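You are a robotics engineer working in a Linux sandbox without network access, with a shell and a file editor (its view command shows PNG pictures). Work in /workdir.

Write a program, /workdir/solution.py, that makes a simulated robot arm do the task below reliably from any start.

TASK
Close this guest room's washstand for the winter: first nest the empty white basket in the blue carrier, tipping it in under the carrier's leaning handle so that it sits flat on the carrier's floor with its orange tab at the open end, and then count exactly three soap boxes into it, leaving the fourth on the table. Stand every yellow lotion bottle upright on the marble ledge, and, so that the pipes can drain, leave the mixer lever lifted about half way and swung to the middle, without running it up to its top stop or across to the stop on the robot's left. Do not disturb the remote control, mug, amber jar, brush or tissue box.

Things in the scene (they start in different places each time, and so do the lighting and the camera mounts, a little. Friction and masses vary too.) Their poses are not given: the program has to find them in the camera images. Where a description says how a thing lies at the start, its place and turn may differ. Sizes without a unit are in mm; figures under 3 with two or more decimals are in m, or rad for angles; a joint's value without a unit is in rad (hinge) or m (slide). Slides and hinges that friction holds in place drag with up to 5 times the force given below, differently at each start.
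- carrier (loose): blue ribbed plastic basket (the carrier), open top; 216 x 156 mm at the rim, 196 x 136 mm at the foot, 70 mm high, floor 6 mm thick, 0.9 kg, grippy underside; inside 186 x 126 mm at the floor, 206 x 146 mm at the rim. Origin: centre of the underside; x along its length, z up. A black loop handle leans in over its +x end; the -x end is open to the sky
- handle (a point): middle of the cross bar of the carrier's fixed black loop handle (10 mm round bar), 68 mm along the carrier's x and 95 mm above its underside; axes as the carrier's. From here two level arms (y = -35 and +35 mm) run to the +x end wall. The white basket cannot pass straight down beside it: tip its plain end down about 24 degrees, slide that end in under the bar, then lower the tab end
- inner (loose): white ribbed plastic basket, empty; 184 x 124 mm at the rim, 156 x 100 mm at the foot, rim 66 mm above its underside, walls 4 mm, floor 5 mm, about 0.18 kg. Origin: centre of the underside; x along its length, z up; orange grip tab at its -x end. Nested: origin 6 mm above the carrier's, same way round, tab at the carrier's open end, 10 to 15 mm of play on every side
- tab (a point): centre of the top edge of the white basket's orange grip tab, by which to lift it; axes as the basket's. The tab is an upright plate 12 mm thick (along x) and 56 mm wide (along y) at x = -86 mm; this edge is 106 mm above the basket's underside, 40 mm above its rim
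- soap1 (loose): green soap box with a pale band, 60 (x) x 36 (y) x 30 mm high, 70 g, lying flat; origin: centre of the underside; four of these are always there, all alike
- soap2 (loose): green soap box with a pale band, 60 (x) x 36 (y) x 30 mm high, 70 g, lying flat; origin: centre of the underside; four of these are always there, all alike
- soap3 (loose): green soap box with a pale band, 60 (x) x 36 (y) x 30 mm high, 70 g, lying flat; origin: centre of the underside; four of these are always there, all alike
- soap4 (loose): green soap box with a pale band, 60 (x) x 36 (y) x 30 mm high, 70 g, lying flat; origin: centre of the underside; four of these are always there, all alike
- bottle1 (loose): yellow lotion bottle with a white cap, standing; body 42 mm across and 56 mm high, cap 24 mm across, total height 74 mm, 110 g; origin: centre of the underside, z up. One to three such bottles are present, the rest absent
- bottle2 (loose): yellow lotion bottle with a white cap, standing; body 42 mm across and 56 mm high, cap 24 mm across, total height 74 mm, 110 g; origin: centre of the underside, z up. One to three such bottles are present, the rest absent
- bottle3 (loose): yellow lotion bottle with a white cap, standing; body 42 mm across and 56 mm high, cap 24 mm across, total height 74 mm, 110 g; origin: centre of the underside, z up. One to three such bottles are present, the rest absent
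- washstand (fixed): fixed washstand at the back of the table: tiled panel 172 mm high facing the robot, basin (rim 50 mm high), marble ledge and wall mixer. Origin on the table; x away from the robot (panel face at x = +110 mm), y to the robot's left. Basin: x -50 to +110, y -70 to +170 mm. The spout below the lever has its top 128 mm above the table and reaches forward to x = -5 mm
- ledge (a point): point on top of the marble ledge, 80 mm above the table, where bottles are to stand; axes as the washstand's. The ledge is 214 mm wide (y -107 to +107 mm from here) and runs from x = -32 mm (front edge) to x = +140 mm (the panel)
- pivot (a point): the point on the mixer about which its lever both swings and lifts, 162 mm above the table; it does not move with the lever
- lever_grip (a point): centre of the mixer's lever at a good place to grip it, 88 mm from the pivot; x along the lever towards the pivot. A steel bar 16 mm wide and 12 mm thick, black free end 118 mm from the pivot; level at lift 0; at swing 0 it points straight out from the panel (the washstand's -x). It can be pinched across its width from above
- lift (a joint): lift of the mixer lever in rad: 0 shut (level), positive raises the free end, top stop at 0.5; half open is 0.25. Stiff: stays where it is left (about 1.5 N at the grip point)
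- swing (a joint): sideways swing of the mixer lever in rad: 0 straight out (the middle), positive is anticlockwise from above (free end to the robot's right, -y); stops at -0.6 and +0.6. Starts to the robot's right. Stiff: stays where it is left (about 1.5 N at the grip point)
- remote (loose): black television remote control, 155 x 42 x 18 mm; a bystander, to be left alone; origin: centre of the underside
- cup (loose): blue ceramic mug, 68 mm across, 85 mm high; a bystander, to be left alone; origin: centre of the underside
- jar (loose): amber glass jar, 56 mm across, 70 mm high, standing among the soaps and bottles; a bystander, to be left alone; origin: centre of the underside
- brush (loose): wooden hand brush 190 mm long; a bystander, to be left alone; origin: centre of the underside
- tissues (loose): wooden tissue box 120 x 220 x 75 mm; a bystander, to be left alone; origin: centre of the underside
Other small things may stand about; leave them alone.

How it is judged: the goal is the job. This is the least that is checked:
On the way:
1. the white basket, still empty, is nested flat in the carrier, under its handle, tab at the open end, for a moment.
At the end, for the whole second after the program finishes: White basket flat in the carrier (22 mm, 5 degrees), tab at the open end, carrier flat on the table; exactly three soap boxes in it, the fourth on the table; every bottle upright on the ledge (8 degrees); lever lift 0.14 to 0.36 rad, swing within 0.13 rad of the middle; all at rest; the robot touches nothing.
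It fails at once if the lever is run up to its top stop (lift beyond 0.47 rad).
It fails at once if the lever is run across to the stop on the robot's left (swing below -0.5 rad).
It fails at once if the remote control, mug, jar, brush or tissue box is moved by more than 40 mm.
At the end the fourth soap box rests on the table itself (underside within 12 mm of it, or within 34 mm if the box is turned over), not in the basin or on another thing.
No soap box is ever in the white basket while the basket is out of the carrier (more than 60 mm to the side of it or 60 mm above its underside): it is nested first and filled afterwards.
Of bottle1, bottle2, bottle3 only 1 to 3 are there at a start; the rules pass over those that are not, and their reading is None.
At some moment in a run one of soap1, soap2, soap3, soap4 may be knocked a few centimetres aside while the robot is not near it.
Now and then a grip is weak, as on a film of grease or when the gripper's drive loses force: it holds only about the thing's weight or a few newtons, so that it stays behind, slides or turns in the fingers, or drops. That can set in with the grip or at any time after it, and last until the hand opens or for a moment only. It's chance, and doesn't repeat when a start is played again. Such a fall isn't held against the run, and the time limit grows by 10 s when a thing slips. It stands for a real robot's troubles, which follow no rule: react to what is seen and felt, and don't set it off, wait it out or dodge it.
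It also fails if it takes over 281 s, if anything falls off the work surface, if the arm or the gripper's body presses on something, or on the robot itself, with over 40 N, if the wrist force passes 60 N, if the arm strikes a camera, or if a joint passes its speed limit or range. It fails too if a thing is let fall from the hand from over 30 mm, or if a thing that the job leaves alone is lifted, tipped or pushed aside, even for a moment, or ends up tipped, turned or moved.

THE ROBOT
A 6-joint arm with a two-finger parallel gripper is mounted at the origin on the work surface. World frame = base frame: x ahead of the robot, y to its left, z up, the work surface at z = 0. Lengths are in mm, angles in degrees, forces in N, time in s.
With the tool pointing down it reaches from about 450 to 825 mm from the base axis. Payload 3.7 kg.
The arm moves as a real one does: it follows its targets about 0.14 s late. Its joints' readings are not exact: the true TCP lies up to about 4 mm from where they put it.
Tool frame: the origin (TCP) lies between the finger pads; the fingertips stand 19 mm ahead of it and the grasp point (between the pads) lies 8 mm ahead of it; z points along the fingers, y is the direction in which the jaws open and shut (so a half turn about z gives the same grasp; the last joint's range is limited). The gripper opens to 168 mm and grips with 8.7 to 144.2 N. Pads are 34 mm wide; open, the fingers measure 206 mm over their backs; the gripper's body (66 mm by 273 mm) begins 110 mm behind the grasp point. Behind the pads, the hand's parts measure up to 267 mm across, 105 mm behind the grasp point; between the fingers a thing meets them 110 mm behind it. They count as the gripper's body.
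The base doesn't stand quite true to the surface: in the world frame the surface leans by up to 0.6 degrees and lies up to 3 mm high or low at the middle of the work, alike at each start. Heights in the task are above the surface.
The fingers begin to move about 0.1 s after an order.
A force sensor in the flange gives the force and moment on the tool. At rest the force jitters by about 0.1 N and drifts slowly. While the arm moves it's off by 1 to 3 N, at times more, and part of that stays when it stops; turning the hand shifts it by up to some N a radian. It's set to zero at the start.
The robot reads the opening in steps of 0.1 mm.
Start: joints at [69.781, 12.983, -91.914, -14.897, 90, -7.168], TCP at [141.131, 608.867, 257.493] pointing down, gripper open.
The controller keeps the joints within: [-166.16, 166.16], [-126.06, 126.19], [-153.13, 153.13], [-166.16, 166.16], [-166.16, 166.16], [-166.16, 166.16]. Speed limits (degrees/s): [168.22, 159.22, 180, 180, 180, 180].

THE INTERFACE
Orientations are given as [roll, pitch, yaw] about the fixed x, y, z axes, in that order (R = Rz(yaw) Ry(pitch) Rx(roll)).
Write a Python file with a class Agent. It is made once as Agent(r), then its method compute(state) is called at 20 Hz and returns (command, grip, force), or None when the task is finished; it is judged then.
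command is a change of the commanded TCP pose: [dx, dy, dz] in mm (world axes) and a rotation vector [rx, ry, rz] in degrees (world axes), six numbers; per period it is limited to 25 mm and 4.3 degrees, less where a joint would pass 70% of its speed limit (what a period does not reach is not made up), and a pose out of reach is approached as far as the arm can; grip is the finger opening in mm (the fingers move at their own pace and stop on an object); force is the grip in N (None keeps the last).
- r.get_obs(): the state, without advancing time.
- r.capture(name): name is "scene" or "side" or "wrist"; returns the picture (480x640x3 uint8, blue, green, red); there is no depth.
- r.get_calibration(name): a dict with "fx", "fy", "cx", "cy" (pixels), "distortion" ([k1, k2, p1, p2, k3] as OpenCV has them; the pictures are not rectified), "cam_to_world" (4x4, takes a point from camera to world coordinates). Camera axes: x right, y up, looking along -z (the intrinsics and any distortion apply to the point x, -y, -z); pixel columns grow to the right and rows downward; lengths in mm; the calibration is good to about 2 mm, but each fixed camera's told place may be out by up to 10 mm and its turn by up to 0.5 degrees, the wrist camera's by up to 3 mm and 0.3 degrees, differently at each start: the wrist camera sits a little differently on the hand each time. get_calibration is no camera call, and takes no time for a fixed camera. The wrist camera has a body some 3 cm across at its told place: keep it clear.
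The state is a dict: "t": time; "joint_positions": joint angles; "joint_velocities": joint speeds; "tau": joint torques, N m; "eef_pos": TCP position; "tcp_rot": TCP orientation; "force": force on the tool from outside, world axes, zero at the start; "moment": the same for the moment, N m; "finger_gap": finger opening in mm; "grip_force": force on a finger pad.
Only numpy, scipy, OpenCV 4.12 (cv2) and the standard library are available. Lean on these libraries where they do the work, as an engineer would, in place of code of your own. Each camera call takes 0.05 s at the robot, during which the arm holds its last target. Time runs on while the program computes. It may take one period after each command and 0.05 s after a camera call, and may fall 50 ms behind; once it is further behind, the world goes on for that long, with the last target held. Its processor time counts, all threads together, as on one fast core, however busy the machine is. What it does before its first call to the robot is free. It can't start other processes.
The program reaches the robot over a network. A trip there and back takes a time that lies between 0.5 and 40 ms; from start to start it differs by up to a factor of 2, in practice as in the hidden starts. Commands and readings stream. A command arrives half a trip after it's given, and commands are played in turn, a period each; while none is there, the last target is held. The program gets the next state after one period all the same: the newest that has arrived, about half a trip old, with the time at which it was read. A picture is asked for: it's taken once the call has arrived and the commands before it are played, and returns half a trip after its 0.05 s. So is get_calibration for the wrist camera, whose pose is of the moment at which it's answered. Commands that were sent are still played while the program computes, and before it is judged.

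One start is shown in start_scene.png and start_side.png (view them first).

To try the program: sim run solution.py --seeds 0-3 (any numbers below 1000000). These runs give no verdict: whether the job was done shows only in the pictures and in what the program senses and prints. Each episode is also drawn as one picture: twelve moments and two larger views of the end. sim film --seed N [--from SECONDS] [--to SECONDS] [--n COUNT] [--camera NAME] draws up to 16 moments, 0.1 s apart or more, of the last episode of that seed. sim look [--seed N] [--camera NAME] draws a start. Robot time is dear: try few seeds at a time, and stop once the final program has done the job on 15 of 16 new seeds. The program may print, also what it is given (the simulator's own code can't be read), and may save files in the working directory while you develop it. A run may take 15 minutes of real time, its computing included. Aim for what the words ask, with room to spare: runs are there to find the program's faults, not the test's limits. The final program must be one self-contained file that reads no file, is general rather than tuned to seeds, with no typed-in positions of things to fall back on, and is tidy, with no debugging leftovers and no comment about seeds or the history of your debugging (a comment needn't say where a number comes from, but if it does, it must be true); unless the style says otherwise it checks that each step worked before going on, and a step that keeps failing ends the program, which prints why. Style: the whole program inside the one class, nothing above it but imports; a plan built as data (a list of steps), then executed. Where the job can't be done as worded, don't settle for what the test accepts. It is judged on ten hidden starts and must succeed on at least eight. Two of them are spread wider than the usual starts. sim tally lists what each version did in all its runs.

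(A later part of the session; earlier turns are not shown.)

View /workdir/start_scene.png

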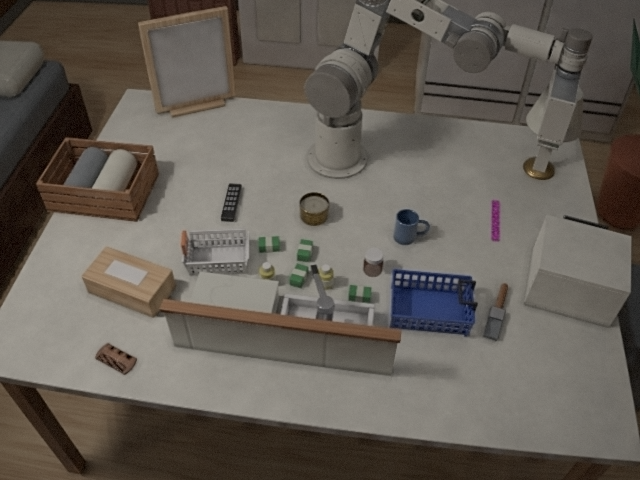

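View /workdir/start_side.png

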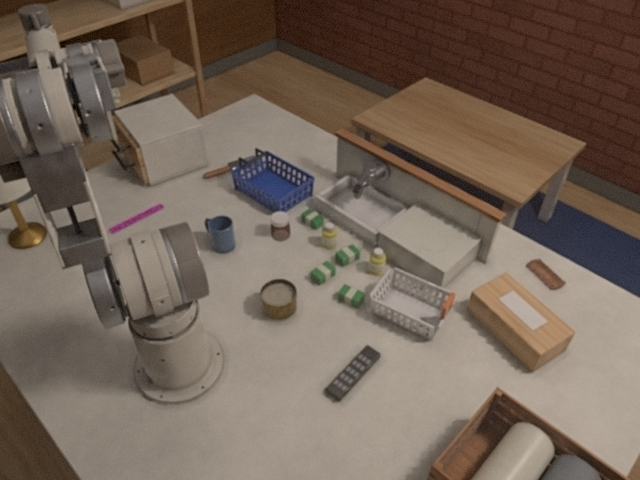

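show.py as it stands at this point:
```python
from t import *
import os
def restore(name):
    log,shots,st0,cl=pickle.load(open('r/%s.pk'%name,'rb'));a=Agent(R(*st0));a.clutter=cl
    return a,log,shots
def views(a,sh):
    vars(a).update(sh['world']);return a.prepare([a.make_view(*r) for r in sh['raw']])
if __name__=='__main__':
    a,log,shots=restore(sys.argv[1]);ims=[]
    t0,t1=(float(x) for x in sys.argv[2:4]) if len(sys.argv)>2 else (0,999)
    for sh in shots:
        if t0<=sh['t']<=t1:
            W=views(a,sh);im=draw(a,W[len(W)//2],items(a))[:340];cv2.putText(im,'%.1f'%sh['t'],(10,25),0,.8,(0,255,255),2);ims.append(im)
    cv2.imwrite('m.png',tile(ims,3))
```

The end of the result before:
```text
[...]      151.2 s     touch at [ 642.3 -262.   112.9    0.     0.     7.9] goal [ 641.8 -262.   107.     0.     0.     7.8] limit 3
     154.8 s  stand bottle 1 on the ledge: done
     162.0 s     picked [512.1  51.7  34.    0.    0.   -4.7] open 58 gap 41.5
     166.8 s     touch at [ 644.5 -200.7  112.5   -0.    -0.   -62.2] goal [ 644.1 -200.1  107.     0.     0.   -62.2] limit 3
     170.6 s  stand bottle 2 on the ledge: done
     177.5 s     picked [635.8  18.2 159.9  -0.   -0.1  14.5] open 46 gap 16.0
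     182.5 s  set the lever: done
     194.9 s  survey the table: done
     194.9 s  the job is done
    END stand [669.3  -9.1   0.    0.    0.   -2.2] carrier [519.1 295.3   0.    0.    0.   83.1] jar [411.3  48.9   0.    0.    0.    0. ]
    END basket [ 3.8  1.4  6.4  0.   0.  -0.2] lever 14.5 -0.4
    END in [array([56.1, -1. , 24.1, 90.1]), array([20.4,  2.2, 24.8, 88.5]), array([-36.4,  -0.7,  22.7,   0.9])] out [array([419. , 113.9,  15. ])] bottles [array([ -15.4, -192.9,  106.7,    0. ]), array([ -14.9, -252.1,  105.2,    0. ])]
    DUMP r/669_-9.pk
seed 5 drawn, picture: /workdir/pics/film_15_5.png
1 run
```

View /workdir/pics/film_15_5.png

```bash
cd /workdir; python3 show.py 669_-9; sim tally | tail -3; python3 -c "import matplotlib" ; cat > lg.py <<'E'
import pickle,sys,numpy as np
np.set_printoptions(precision=2,suppress=True,linewidth=220)
log=pickle.load(open('r/%s.pk'%sys.argv[1],'rb'))[0];a,b=map(float,sys.argv[2:4]);st=int(sys.argv[4]) if len(sys.argv)>4 else 1
for r in log[(log[:,0]>=a)&(log[:,0]<=b)][::st]: print('%.2f'%r[0],r[1:4].round(1),r[4:7],r[7:9].round(1),r[9:15].round(1),r[17].round(1))
E
python3 lg.py 669_-9 21.5 32.5 3;echo; python3 lg.py 669_-9 44 45.3; echo; python3 lg.py 669_-9 74.8 75.8; python3 -c "
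import pickle,numpy as np
log=pickle.load(open('r/669_-9.pk','rb'))[0];f=np.linalg.norm(log[:,1:4],axis=1);print(log[f>12][:,0].round(1),f[f>12].round())"
```

View /workdir/m.png

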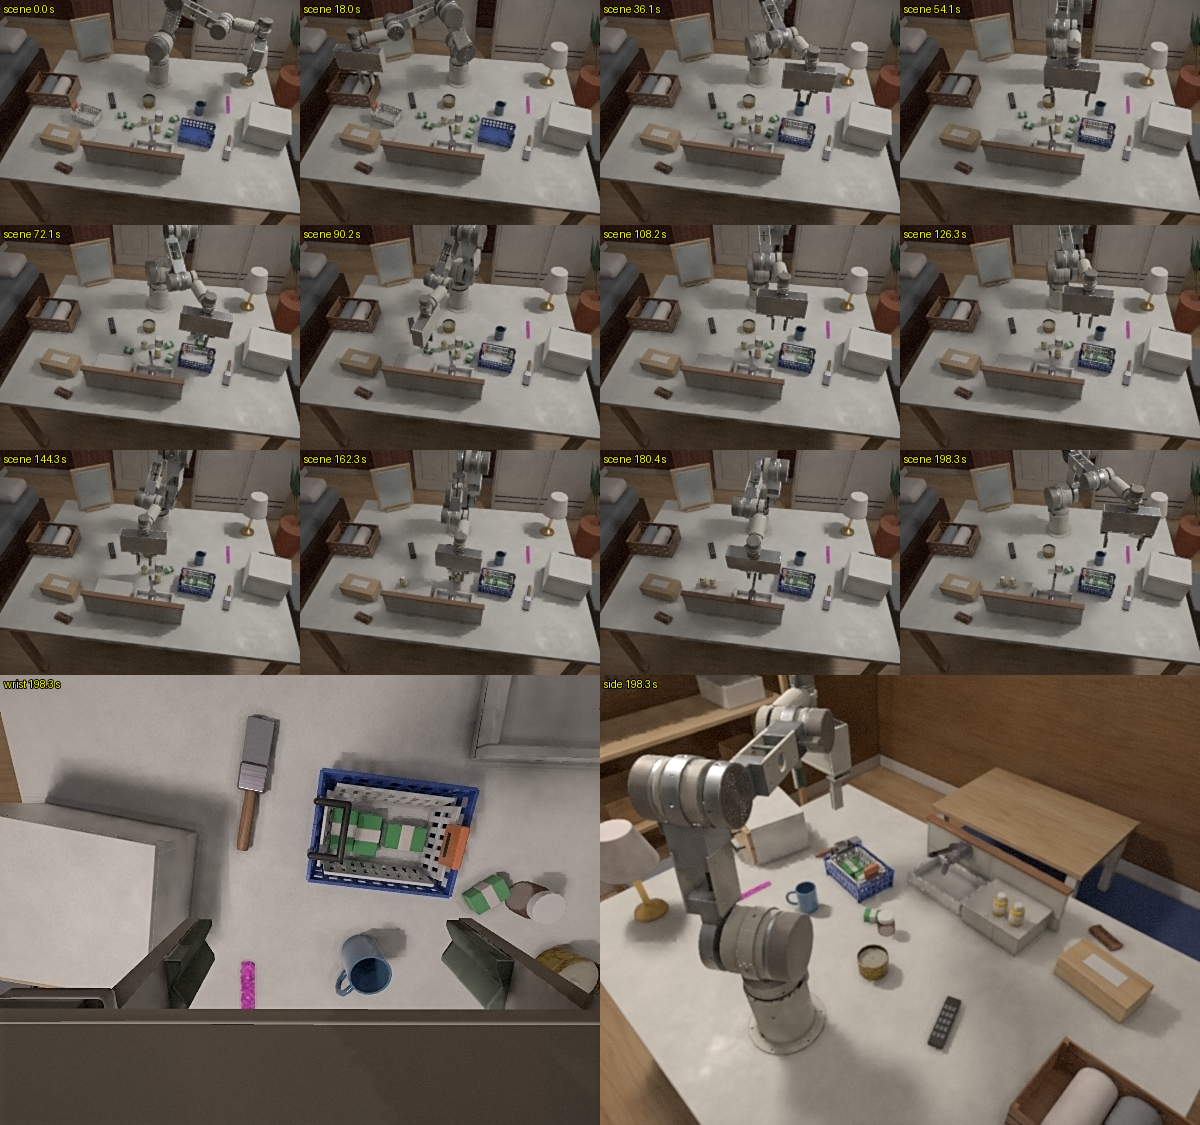

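```text
version 3, probe.py: 6 runs, on seeds 1,4-5,10-12; peak wrist force 5 N, highest fall 0 mm, largest shift of a thing to be left alone 0 mm
version 4, dev.py: 1 runs, on seeds 5; peak wrist force 26 N, highest fall 0 mm, largest shift of a thing to be left alone 0 mm
The program as it stands hasn't run.
21.50 [ 2.3 -1.3  0.4] [-0.09 -0.24 -0.08] [44.  0.] [ 438.9 -511.8   79.5    0.1    0.1  -15.3] 73.2
21.65 [ 2.4 -1.6 -0.7] [-0.1  -0.24 -0.08] [44.  0.] [ 438.4 -511.5   71.8    0.2    0.2  -15.4] 73.2
21.80 [ 3.1 -1.2  0.4] [-0.1  -0.24 -0.08] [44.  0.] [ 438.5 -511.8   70.9    0.1    0.2  -15.4] 73.2
21.95 [ 2.9 -1.6 -0.1] [-0.1  -0.25 -0.09] [30.8  0. ] [ 438.5 -512.    71.3    0.1    0.1  -15.4] 73.2
22.10 [ 3.8 -1.   1.6] [ 0.36 -0.57 -0.2 ] [11.8 60. ] [ 438.6 -512.1   71.6    0.1    0.1  -15.4] 73.2
22.25 [ 3.3 -0.8  1. ] [ 0.42 -0.5  -0.15] [11.8 60. ] [ 438.6 -512.1   71.6    0.1    0.1  -15.4] 74.0
22.40 [ 3.4 -1.4  0.6] [ 0.11 -0.5  -0.15] [11.8 60. ] [ 438.5 -512.1   71.8    0.1    0.1  -15.4] 93.2
22.55 [ 2.4 -2.9 -5.9] [-0.24 -0.18 -0.08] [11.8 60. ] [ 437.  -510.    79.7    0.4    0.5  -15.4] 123.2
22.70 [ 2.7 -0.  -1.2] [-0.3  -0.24 -0.09] [11.8 60. ] [ 437.8 -511.7  110.1    0.2    0.2  -15.4] 153.2
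22.85 [ 1.7 -1.7 -2.1] [-0.26 -0.22 -0.09] [11.8 60. ] [ 438.1 -512.6  142.1    0.     0.1  -15.4] 182.5
23.00 [ 2.8 -1.1 -2.8] [-0.24 -0.19 -0.08] [11.8 60. ] [ 437.9 -512.8  171.7    0.     0.1  -15.4] 194.8
23.15 [ 1.9 -1.4  0.6] [-0.27 -0.23 -0.09] [11.8 60. ] [ 438.5 -513.9  193.4   -0.2   -0.2  -15.4] 195.0
23.30 [ 1.4 -1.7 -2.4] [-0.3  -0.17 -0.07] [11.8 60. ] [ 438.1 -512.4  194.     0.     0.1  -15.4] 195.0
23.45 [ 3.  -5.4 -3.2] [-0.72 -0.16 -0.07] [11.8 60. ] [ 438.1 -501.9  189.8    0.3    0.4  -15.4] 195.0
23.60 [-1.3 -3.8 -2.7] [-0.42 -0.18 -0.07] [11.8 60. ] [ 441.1 -467.3  189.4    0.3    0.5  -15. ] 195.0
23.75 [ 1.6 -2.5 -2.9] [-0.27 -0.24 -0.08] [11.8 60. ] [ 446.4 -422.9  192.3    0.1    0.3  -14.3] 195.0
23.90 [ 1.8 -0.2 -1.9] [-0.25 -0.23 -0.07] [11.8 60. ] [ 450.8 -378.   192.7    0.1    0.3  -13.7] 195.0
24.05 [ 2.5 -2.1 -1.1] [-0.27 -0.22 -0.07] [11.8 60. ] [ 455.  -333.2  192.6    0.1    0.3  -13.2] 195.0
24.20 [ 1.1 -1.7 -2.5] [-0.28 -0.21 -0.06] [11.8 60. ] [ 459.3 -288.5  192.7    0.1    0.3  -12.6] 195.0
24.35 [ 2.3 -1.4 -2.2] [-0.27 -0.2  -0.06] [11.8 60. ] [ 463.6 -243.8  192.8    0.1    0.3  -12. ] 195.0
24.50 [ 2.7 -2.3 -3.3] [-0.25 -0.19 -0.07] [11.8 60. ] [ 468.2 -199.3  193.2    0.     0.2  -11.5] 195.0
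24.65 [ 3.9 -1.1 -2.9] [-0.25 -0.2  -0.07] [11.8 60. ] [ 472.6 -154.6  193.4   -0.     0.1  -10.9] 195.0
24.80 [ 2.5 -1.4 -3. ] [-0.26 -0.21 -0.07] [11.8 60. ] [ 477.  -109.9  193.4   -0.     0.1  -10.4] 195.0
24.95 [ 3.7 -0.8 -0.6] [-0.24 -0.21 -0.08] [11.8 60. ] [481.3 -65.1 193.4  -0.    0.1  -9.8] 195.0
25.10 [ 3.8 -2.2 -1.4] [-0.25 -0.18 -0.07] [11.8 60. ] [485.  -20.2 193.1  -0.    0.1  -9.2] 195.0
25.25 [ 2.7 -1.8 -2.1] [-0.26 -0.19 -0.06] [11.8 60. ] [488.6  24.7 192.8  -0.    0.2  -8.7] 195.0
25.40 [ 1.9 -0.9 -1.1] [-0.25 -0.19 -0.06] [11.8 60. ] [492.9  69.3 192.8  -0.    0.2  -8.1] 195.0
25.55 [ 3.2 -0.1 -2.3] [-0.24 -0.21 -0.06] [11.8 60. ] [497.1 114.  192.7  -0.    0.2  -7.5] 195.0
25.70 [ 4.2  2.1 -1.5] [ 0.13 -0.26 -0.07] [11.8 60. ] [500.4 154.7 192.1  -0.    0.3  -6.9] 195.0
25.85 [ 2.7  1.2 -2.6] [ 0.08 -0.18 -0.06] [11.8 60. ] [501.6 172.6 191.1  -0.    0.4  -6.6] 196.0
26.00 [ 2.2 -2.5 -2.6] [-0.35 -0.21 -0.06] [11.8 60. ] [503.8 171.9 193.8  -0.4   0.1  -7. ] 202.4
26.15 [ 0.5 -1.9 -1.8] [-0.17 -0.24 -0.05] [11.8 60. ] [505.3 173.2 200.1  -4.1  -0.   -7.3] 209.8
26.30 [ 2.4 -0.2 -2.2] [ 0.38 -0.28 -0.05] [11.8 60. ] [505.8 181.3 207.2  -9.8   0.   -7.1] 217.3
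26.45 [ 3.5 -0.1 -4.9] [ 0.71 -0.35 -0.05] [11.8 60. ] [506.3 188.  214.3 -15.8   0.1  -7.1] 224.6
26.60 [ 3.1  1.  -3.6] [ 1.09 -0.39 -0.04] [11.8 60. ] [507.  194.2 221.7 -21.7   0.1  -7.1] 228.3
26.75 [ 2.9  2.  -2.9] [ 1.5  -0.45 -0.03] [11.8 60. ] [507.7 200.2 225.5 -25.8   0.2  -6.9] 228.4
26.90 [ 2.9  0.5 -3.4] [ 1.38 -0.44 -0.04] [11.8 60. ] [507.1 200.  225.9 -26.8   0.2  -6.9] 228.4
27.05 [ 3.1  0.1 -3.2] [ 1.38 -0.45 -0.03] [11.8 60. ] [507.2 199.5 227.3 -26.9   0.1  -7. ] 228.4
27.20 [ 2.6  0.3 -2.9] [ 1.37 -0.44 -0.03] [11.8 60. ] [507.4 198.9 228.1 -27.    0.   -7. ] 228.4
27.35 [ 2.6  0.5 -3.2] [ 1.4  -0.42 -0.03] [11.8 60. ] [507.4 199.3 228.5 -27.   -0.   -6.9] 227.7
27.50 [ 2.2  0.1 -3.2] [ 1.38 -0.34 -0.06] [11.8 60. ] [507.3 199.7 228.5 -27.   -0.   -6.9] 220.2
27.65 [ 2.6 -0.  -0.9] [ 1.38 -0.43 -0.03] [11.8 60. ] [508.  200.1 224.4 -27.   -0.2  -6.9] 211.9
27.80 [ 2.2  0.2 -3. ] [ 1.42 -0.42 -0.04] [11.8 60. ] [507.1 199.7 214.6 -27.1   0.   -6.9] 203.7
27.95 [ 3.3  0.7 -2.3] [ 1.42 -0.43 -0.04] [11.8 60. ] [507.2 199.7 206.1 -27.1   0.   -6.9] 195.4
28.10 [ 2.6  0.3 -2.3] [ 1.41 -0.42 -0.03] [11.8 60. ] [507.2 199.8 198.  -27.1   0.   -6.9] 187.2
28.25 [ 2.9  1.2 -2.7] [ 1.42 -0.43 -0.04] [11.8 60. ] [507.2 199.8 189.8 -27.1   0.   -6.9] 178.9
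28.40 [ 3.6  0.4 -2.8] [ 1.4  -0.4  -0.03] [11.8 60. ] [507.3 199.8 181.5 -27.1   0.   -6.9] 172.7
28.55 [ 2.7 -0.1 -2.9] [ 1.36 -0.44 -0.02] [11.8 60. ] [507.2 200.6 174.2 -27.1   0.   -6.9] 170.5
28.70 [ 1.7 -0.2 -2.9] [ 1.39 -0.43 -0.02] [11.8 60. ] [507.9 207.5 170.6 -27.1   0.   -6.9] 167.6
28.85 [ 3.   1.1 -2.8] [ 1.4  -0.4  -0.04] [11.8 60. ] [508.9 216.  168.1 -26.9   0.1  -6.8] 160.9
29.00 [ 2.6  0.9 -3.2] [ 1.36 -0.4  -0.04] [11.8 60. ] [509.8 222.6 162.4 -25.    0.   -6.8] 153.8
29.15 [ 1.9  0.4 -2.5] [ 1.21 -0.4  -0.04] [11.8 60. ] [510.  225.8 155.5 -22.4   0.   -6.8] 146.0
29.30 [ 2.1  0.1 -2.3] [ 1.   -0.34 -0.05] [11.8 60. ] [509.9 224.9 147.9 -19.3   0.   -6.8] 138.1
29.45 [ 2.4 -0.3 -2. ] [ 0.77 -0.34 -0.06] [11.8 60. ] [509.8 222.  140.6 -16.1   0.   -6.8] 130.3
29.60 [ 3.1 -0.5 -1.3] [ 0.58 -0.3  -0.06] [11.8 60. ] [509.5 219.4 132.8 -12.9  -0.   -6.8] 122.4
29.75 [ 1.7 -0.3 -2.5] [ 0.35 -0.25 -0.05] [11.8 60. ] [509.3 216.8 125.   -9.7  -0.   -6.9] 114.3
29.90 [ 2.1 -0.9 -1.6] [ 0.17 -0.24 -0.07] [11.8 60. ] [509.1 215.1 116.9  -6.8  -0.   -6.9] 106.2
30.05 [ 3.  -0.7 -3.6] [-0.12 -0.13 -0.05] [11.8 60.1] [508.9 213.5 109.2  -4.   -0.1  -6.8] 98.7
30.20 [ 2.1 -0.3 -3.8] [-0.33 -0.1  -0.06] [11.8 60.1] [508.4 211.5 101.2  -1.3  -0.   -6.9] 98.0
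30.35 [ 2.2 -1.5 -3.3] [-0.51 -0.08 -0.05] [11.8 60. ] [508.4 209.9  97.7  -0.3   0.   -6.9] 98.0
30.50 [ 2.6 -2.  -4.4] [-0.89 -0.05 -0.13] [11.8 60.1] [508.7 210.4  98.   -0.1  -0.   -6.9] 96.5
30.65 [ 2.5 -1.6 -3.6] [-0.8  -0.02 -0.07] [11.8 60.1] [508.9 210.7  97.6  -0.1  -0.1  -6.9] 94.3
30.80 [ 2.4 -1.  -1. ] [-0.2  -0.18 -0.07] [11.8 60. ] [508.9 211.2  95.5   0.   -0.1  -6.8] 92.0
30.95 [ 2.4 -1.3 -2.1] [-0.22 -0.18 -0.08] [11.8 60. ] [508.6 211.1  92.7   0.   -0.   -6.8] 89.8
31.10 [ 2.2 -1.1 -1.9] [-0.22 -0.18 -0.06] [11.8 60. ] [508.5 211.1  90.4   0.   -0.   -6.8] 87.5
31.25 [ 2.2 -1.4 -1.7] [-0.22 -0.16 -0.05] [11.8 60. ] [508.4 211.   88.1  -0.   -0.   -6.8] 85.3
31.40 [ 2.7 -1.2 -2.1] [-0.22 -0.18 -0.06] [11.8 60. ] [508.5 210.9  85.9  -0.   -0.   -6.8] 83.2
31.55 [ 2.1 -1.8 -1.7] [-0.22 -0.18 -0.06] [11.8 60. ] [508.4 210.8  83.6  -0.   -0.   -6.8] 83.0
31.70 [ 2.3 -1.4 -2.2] [-0.22 -0.17 -0.06] [11.8 60. ] [508.3 210.7  82.6  -0.1   0.   -6.8] 83.0
31.85 [ 2.5 -1.5  0.4] [-0.1  -0.22 -0.07] [12.9  0. ] [508.4 210.7  82.7  -0.1  -0.   -6.8] 83.0
32.00 [ 2.3 -1.3  0. ] [-0.08 -0.19 -0.06] [31.7  0. ] [508.5 210.7  82.8  -0.   -0.   -6.8] 83.0
32.15 [ 2.3 -1.3  0.2] [-0.08 -0.2  -0.06] [35.8  0. ] [508.5 210.7  82.8  -0.   -0.   -6.8] 83.0
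32.30 [ 2.3 -1.4  0.2] [-0.09 -0.19 -0.06] [36.  0.] [508.5 210.7  82.8  -0.   -0.   -6.8] 84.0
32.45 [ 3.2 -0.6  0.2] [-0.05 -0.28 -0.06] [36.  0.] [508.3 210.7  82.9  -0.1   0.   -6.8] 106.0

44.03 [ 1.7 -2.8  0.8] [-0.22 -0.22 -0.14] [52.  0.] [ 416.6 -202.4   23.8   -0.2    0.2  -71.8] 21.0
44.08 [ 2.2 -3.9 -0.1] [-0.23 -0.24 -0.16] [52.  0.] [ 416.3 -202.2   21.    -0.2    0.3  -71.8] 21.0
44.13 [ 2.3 -3.6 -0.6] [-0.22 -0.21 -0.15] [52.  0.] [ 415.8 -201.9   18.8   -0.3    0.4  -71.8] 21.0
44.18 [ 1.8 -3.4 -0.6] [-0.2  -0.19 -0.15] [52.  0.] [ 415.6 -201.8   17.7   -0.3    0.4  -71.8] 21.0
44.23 [ 2.  -3.4  0.3] [-0.22 -0.22 -0.14] [52.  0.] [ 415.8 -201.9   17.8   -0.3    0.3  -71.8] 21.0
44.28 [ 2.5 -3.7  0.6] [-0.22 -0.23 -0.15] [52.  0.] [ 416.2 -202.2   18.2   -0.2    0.3  -71.8] 21.0
44.33 [ 2.  -3.5  0.7] [-0.2  -0.22 -0.15] [50.9  0. ] [ 416.5 -202.4   18.7   -0.2    0.2  -71.8] 21.0
44.38 [ 2.2 -3.4  0.2] [-0.2  -0.2  -0.14] [45.6  0. ] [ 416.7 -202.5   19.    -0.2    0.2  -71.8] 21.0
44.43 [ 2.2 -3.2  0.2] [-0.21 -0.21 -0.15] [38.7  0. ] [ 416.8 -202.6   19.2   -0.1    0.2  -71.8] 21.0
44.48 [ 1.6 -3.2  0.4] [-0.22 -0.21 -0.15] [35.9 34.9] [ 416.8 -202.6   19.2   -0.1    0.2  -71.8] 21.0
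44.53 [ 2.1 -3.5 -0.2] [-0.22 -0.21 -0.15] [35.9 34.9] [ 416.8 -202.6   19.3   -0.1    0.2  -71.8] 21.0
44.58 [ 1.9 -3.4 -0.1] [-0.21 -0.21 -0.14] [35.9 34.9] [ 416.8 -202.6   19.3   -0.1    0.2  -71.8] 21.0
44.63 [ 2.7 -2.9  0.1] [-0.18 -0.28 -0.14] [35.9 34.5] [ 416.8 -202.6   19.3   -0.1    0.2  -71.8] 21.8
44.68 [ 2.3 -3.4 -0.3] [-0.23 -0.21 -0.14] [35.9  7.8] [ 416.8 -202.6   19.3   -0.1    0.2  -71.8] 25.2
44.73 [ 2.1 -3.2 -0.5] [-0.22 -0.23 -0.14] [36.   5.8] [ 416.8 -202.6   19.3   -0.1    0.2  -71.8] 31.8
44.78 [ 3.1 -4.1  0.1] [-0.3  -0.32 -0.14] [36.   5.6] [ 416.6 -202.5   19.3   -0.2    0.2  -71.8] 41.0
44.83 [ 3.2 -3.9 -1.9] [-0.27 -0.31 -0.15] [36.   5.6] [ 415.6 -201.7   19.5   -0.3    0.4  -71.8] 51.0
44.88 [ 1.6 -2.4 -2.8] [-0.2  -0.2  -0.15] [36.   5.6] [ 414.  -200.6   21.2   -0.5    0.6  -71.8] 61.0
44.93 [ 1.4 -1.8 -4.1] [-0.18 -0.18 -0.14] [35.9  5.6] [ 413.1 -200.    26.    -0.6    0.8  -71.8] 71.0
44.98 [ 0.7 -2.5 -3.1] [-0.21 -0.16 -0.14] [35.9  5.5] [ 413.2 -200.1   34.2   -0.6    0.8  -71.8] 81.0
45.03 [ 1.9 -2.4 -2.8] [-0.23 -0.21 -0.15] [26.4  0. ] [ 414.1 -200.8   44.9   -0.5    0.7  -71.8] 91.0
45.08 [ 2.  -1.9 -0.3] [-0.25 -0.23 -0.13] [11.3  0. ] [ 415.3 -201.7   56.4   -0.3    0.4  -71.8] 101.0
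45.13 [ 2.2 -3.5  0.4] [-0.24 -0.24 -0.14] [3.9 0. ] [ 416.1 -202.3   67.8   -0.2    0.3  -71.8] 101.0
45.18 [ 0.9 -3.5 -0.2] [-0.22 -0.2  -0.14] [1.4 0. ] [ 416.5 -202.7   78.7   -0.1    0.2  -71.8] 102.9
45.23 [ 0.6 -3.   0.5] [-0.15 -0.08 -0.14] [0.5 0. ] [ 416.9 -203.    89.    -0.1    0.1  -71.8] 108.5
45.28 [ 3.  -4.   2.6] [-0.24 -0.24 -0.15] [0.5 0. ] [ 418.3 -204.    98.     0.2   -0.2  -71.8] 116.0

74.82 [ 2.2 -1.1 -0.2] [-0.07 -0.2  -0.06] [35.9 34.9] [519.5 303.1  37.7   0.1  -0.1  -7. ] 33.8
74.87 [ 2.3 -1.1 -0.2] [-0.07 -0.18 -0.07] [35.9 34.9] [519.2 303.   36.6   0.1  -0.   -7. ] 33.0
74.92 [ 2.6 -1.2 -0.4] [-0.08 -0.18 -0.06] [35.9 34.9] [519.  302.9  35.4   0.   -0.   -7. ] 32.3
74.97 [ 2.6 -1.  -0.4] [-0.09 -0.19 -0.07] [35.9 34.9] [518.8 302.8  34.3   0.    0.   -7. ] 31.5
75.02 [ 2.4 -0.9 -0.9] [-0.07 -0.18 -0.07] [35.9 34.9] [518.7 302.8  33.4   0.    0.   -7. ] 30.8
75.07 [ 2.4 -1.4 -0.6] [-0.09 -0.19 -0.06] [35.9 34.9] [518.7 302.7  32.6   0.    0.   -7. ] 30.0
75.12 [ 2.5 -0.9 -0.2] [-0.07 -0.19 -0.06] [35.9 34.9] [518.7 302.7  31.8   0.    0.   -7. ] 29.3
75.17 [ 2.6 -1.1 -0.9] [-0.07 -0.19 -0.07] [35.9 34.9] [518.7 302.8  31.1   0.    0.   -7. ] 28.5
75.22 [-0.9 -2.3 15.2] [-0.81  0.81 -0.09] [35.9 35. ] [519.2 303.   30.9   0.   -0.   -7. ] 30.9
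75.27 [-2.5 -3.1 20.4] [-0.99  1.25 -0.08] [35.9 35. ] [519.7 303.2  30.8   0.1  -0.1  -7. ] 30.9
75.32 [-4.4 -4.3 28.1] [-1.43  1.86 -0.08] [35.9 35. ] [520.1 303.4  30.8   0.1  -0.2  -7. ] 30.9
75.37 [-1.6 -3.9 18.2] [-1.34  1.07 -0.08] [35.9 34.9] [520.3 303.5  30.9   0.1  -0.2  -7. ] 30.9
75.42 [ 2.  -0.5 -0.8] [-0.02 -0.13 -0.07] [37.  0.] [519.9 303.5  30.6   0.1  -0.2  -7. ] 30.9
75.47 [ 2.  -1.2 -0.9] [-0.09 -0.15 -0.08] [41.2  0. ] [519.3 303.4  30.1   0.   -0.   -7. ] 30.9
75.52 [ 2.2 -0.8 -0.4] [-0.06 -0.18 -0.06] [43.1  0. ] [519.  303.4  30.    0.   -0.   -7. ] 30.9
75.57 [ 2.3 -0.9 -0.1] [-0.06 -0.17 -0.06] [43.7  0. ] [518.9 303.4  29.9   0.    0.   -7. ] 30.9
75.62 [ 2.3 -1.1 -0. ] [-0.06 -0.19 -0.06] [43.9  0. ] [518.8 303.4  29.8   0.    0.   -7. ] 30.9
75.67 [ 2.3 -0.8  0.1] [-0.06 -0.18 -0.07] [43.9  0. ] [518.7 303.4  29.8   0.    0.   -7. ] 30.9
75.72 [ 2.3 -0.8 -0.2] [-0.08 -0.18 -0.07] [44.  0.] [518.7 303.4  29.7   0.    0.1  -7. ] 32.7
75.77 [ 2.5 -0.8 -0.1] [-0.07 -0.19 -0.06] [44.  0.] [518.7 303.4  29.8   0.    0.1  -7. ] 38.4
[ 75.2  75.3  75.3  75.4  99.1  99.1  99.2 120.4 120.4 120.5 120.5 151.3
 151.3 166.9 166.9 177.7 177.8 177.8 177.9 177.9 178.  178.  178.1 178.1
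 178.2 178.2 178.3 178.3 178.4 178.4 178.5 178.5 178.6 178.6 178.7 178.7
 178.8 178.8 178.9 178.9 179.  179.  179.1 179.1 179.3 179.3] [15. 21. 29. 19. 15. 21. 15. 14. 20. 22. 12. 14. 13. 14. 12. 16. 17. 17.
 16. 14. 14. 14. 15. 15. 15. 15. 16. 16. 16. 17. 17. 17. 18. 18. 18. 18.
 19. 19. 19. 20. 20. 20. 19. 14. 12. 15.]
Traceback (most recent call last):
  File "<string>", line 1, in <module>
    import matplotlib
ModuleNotFoundError: No module named 'matplotlib'
```

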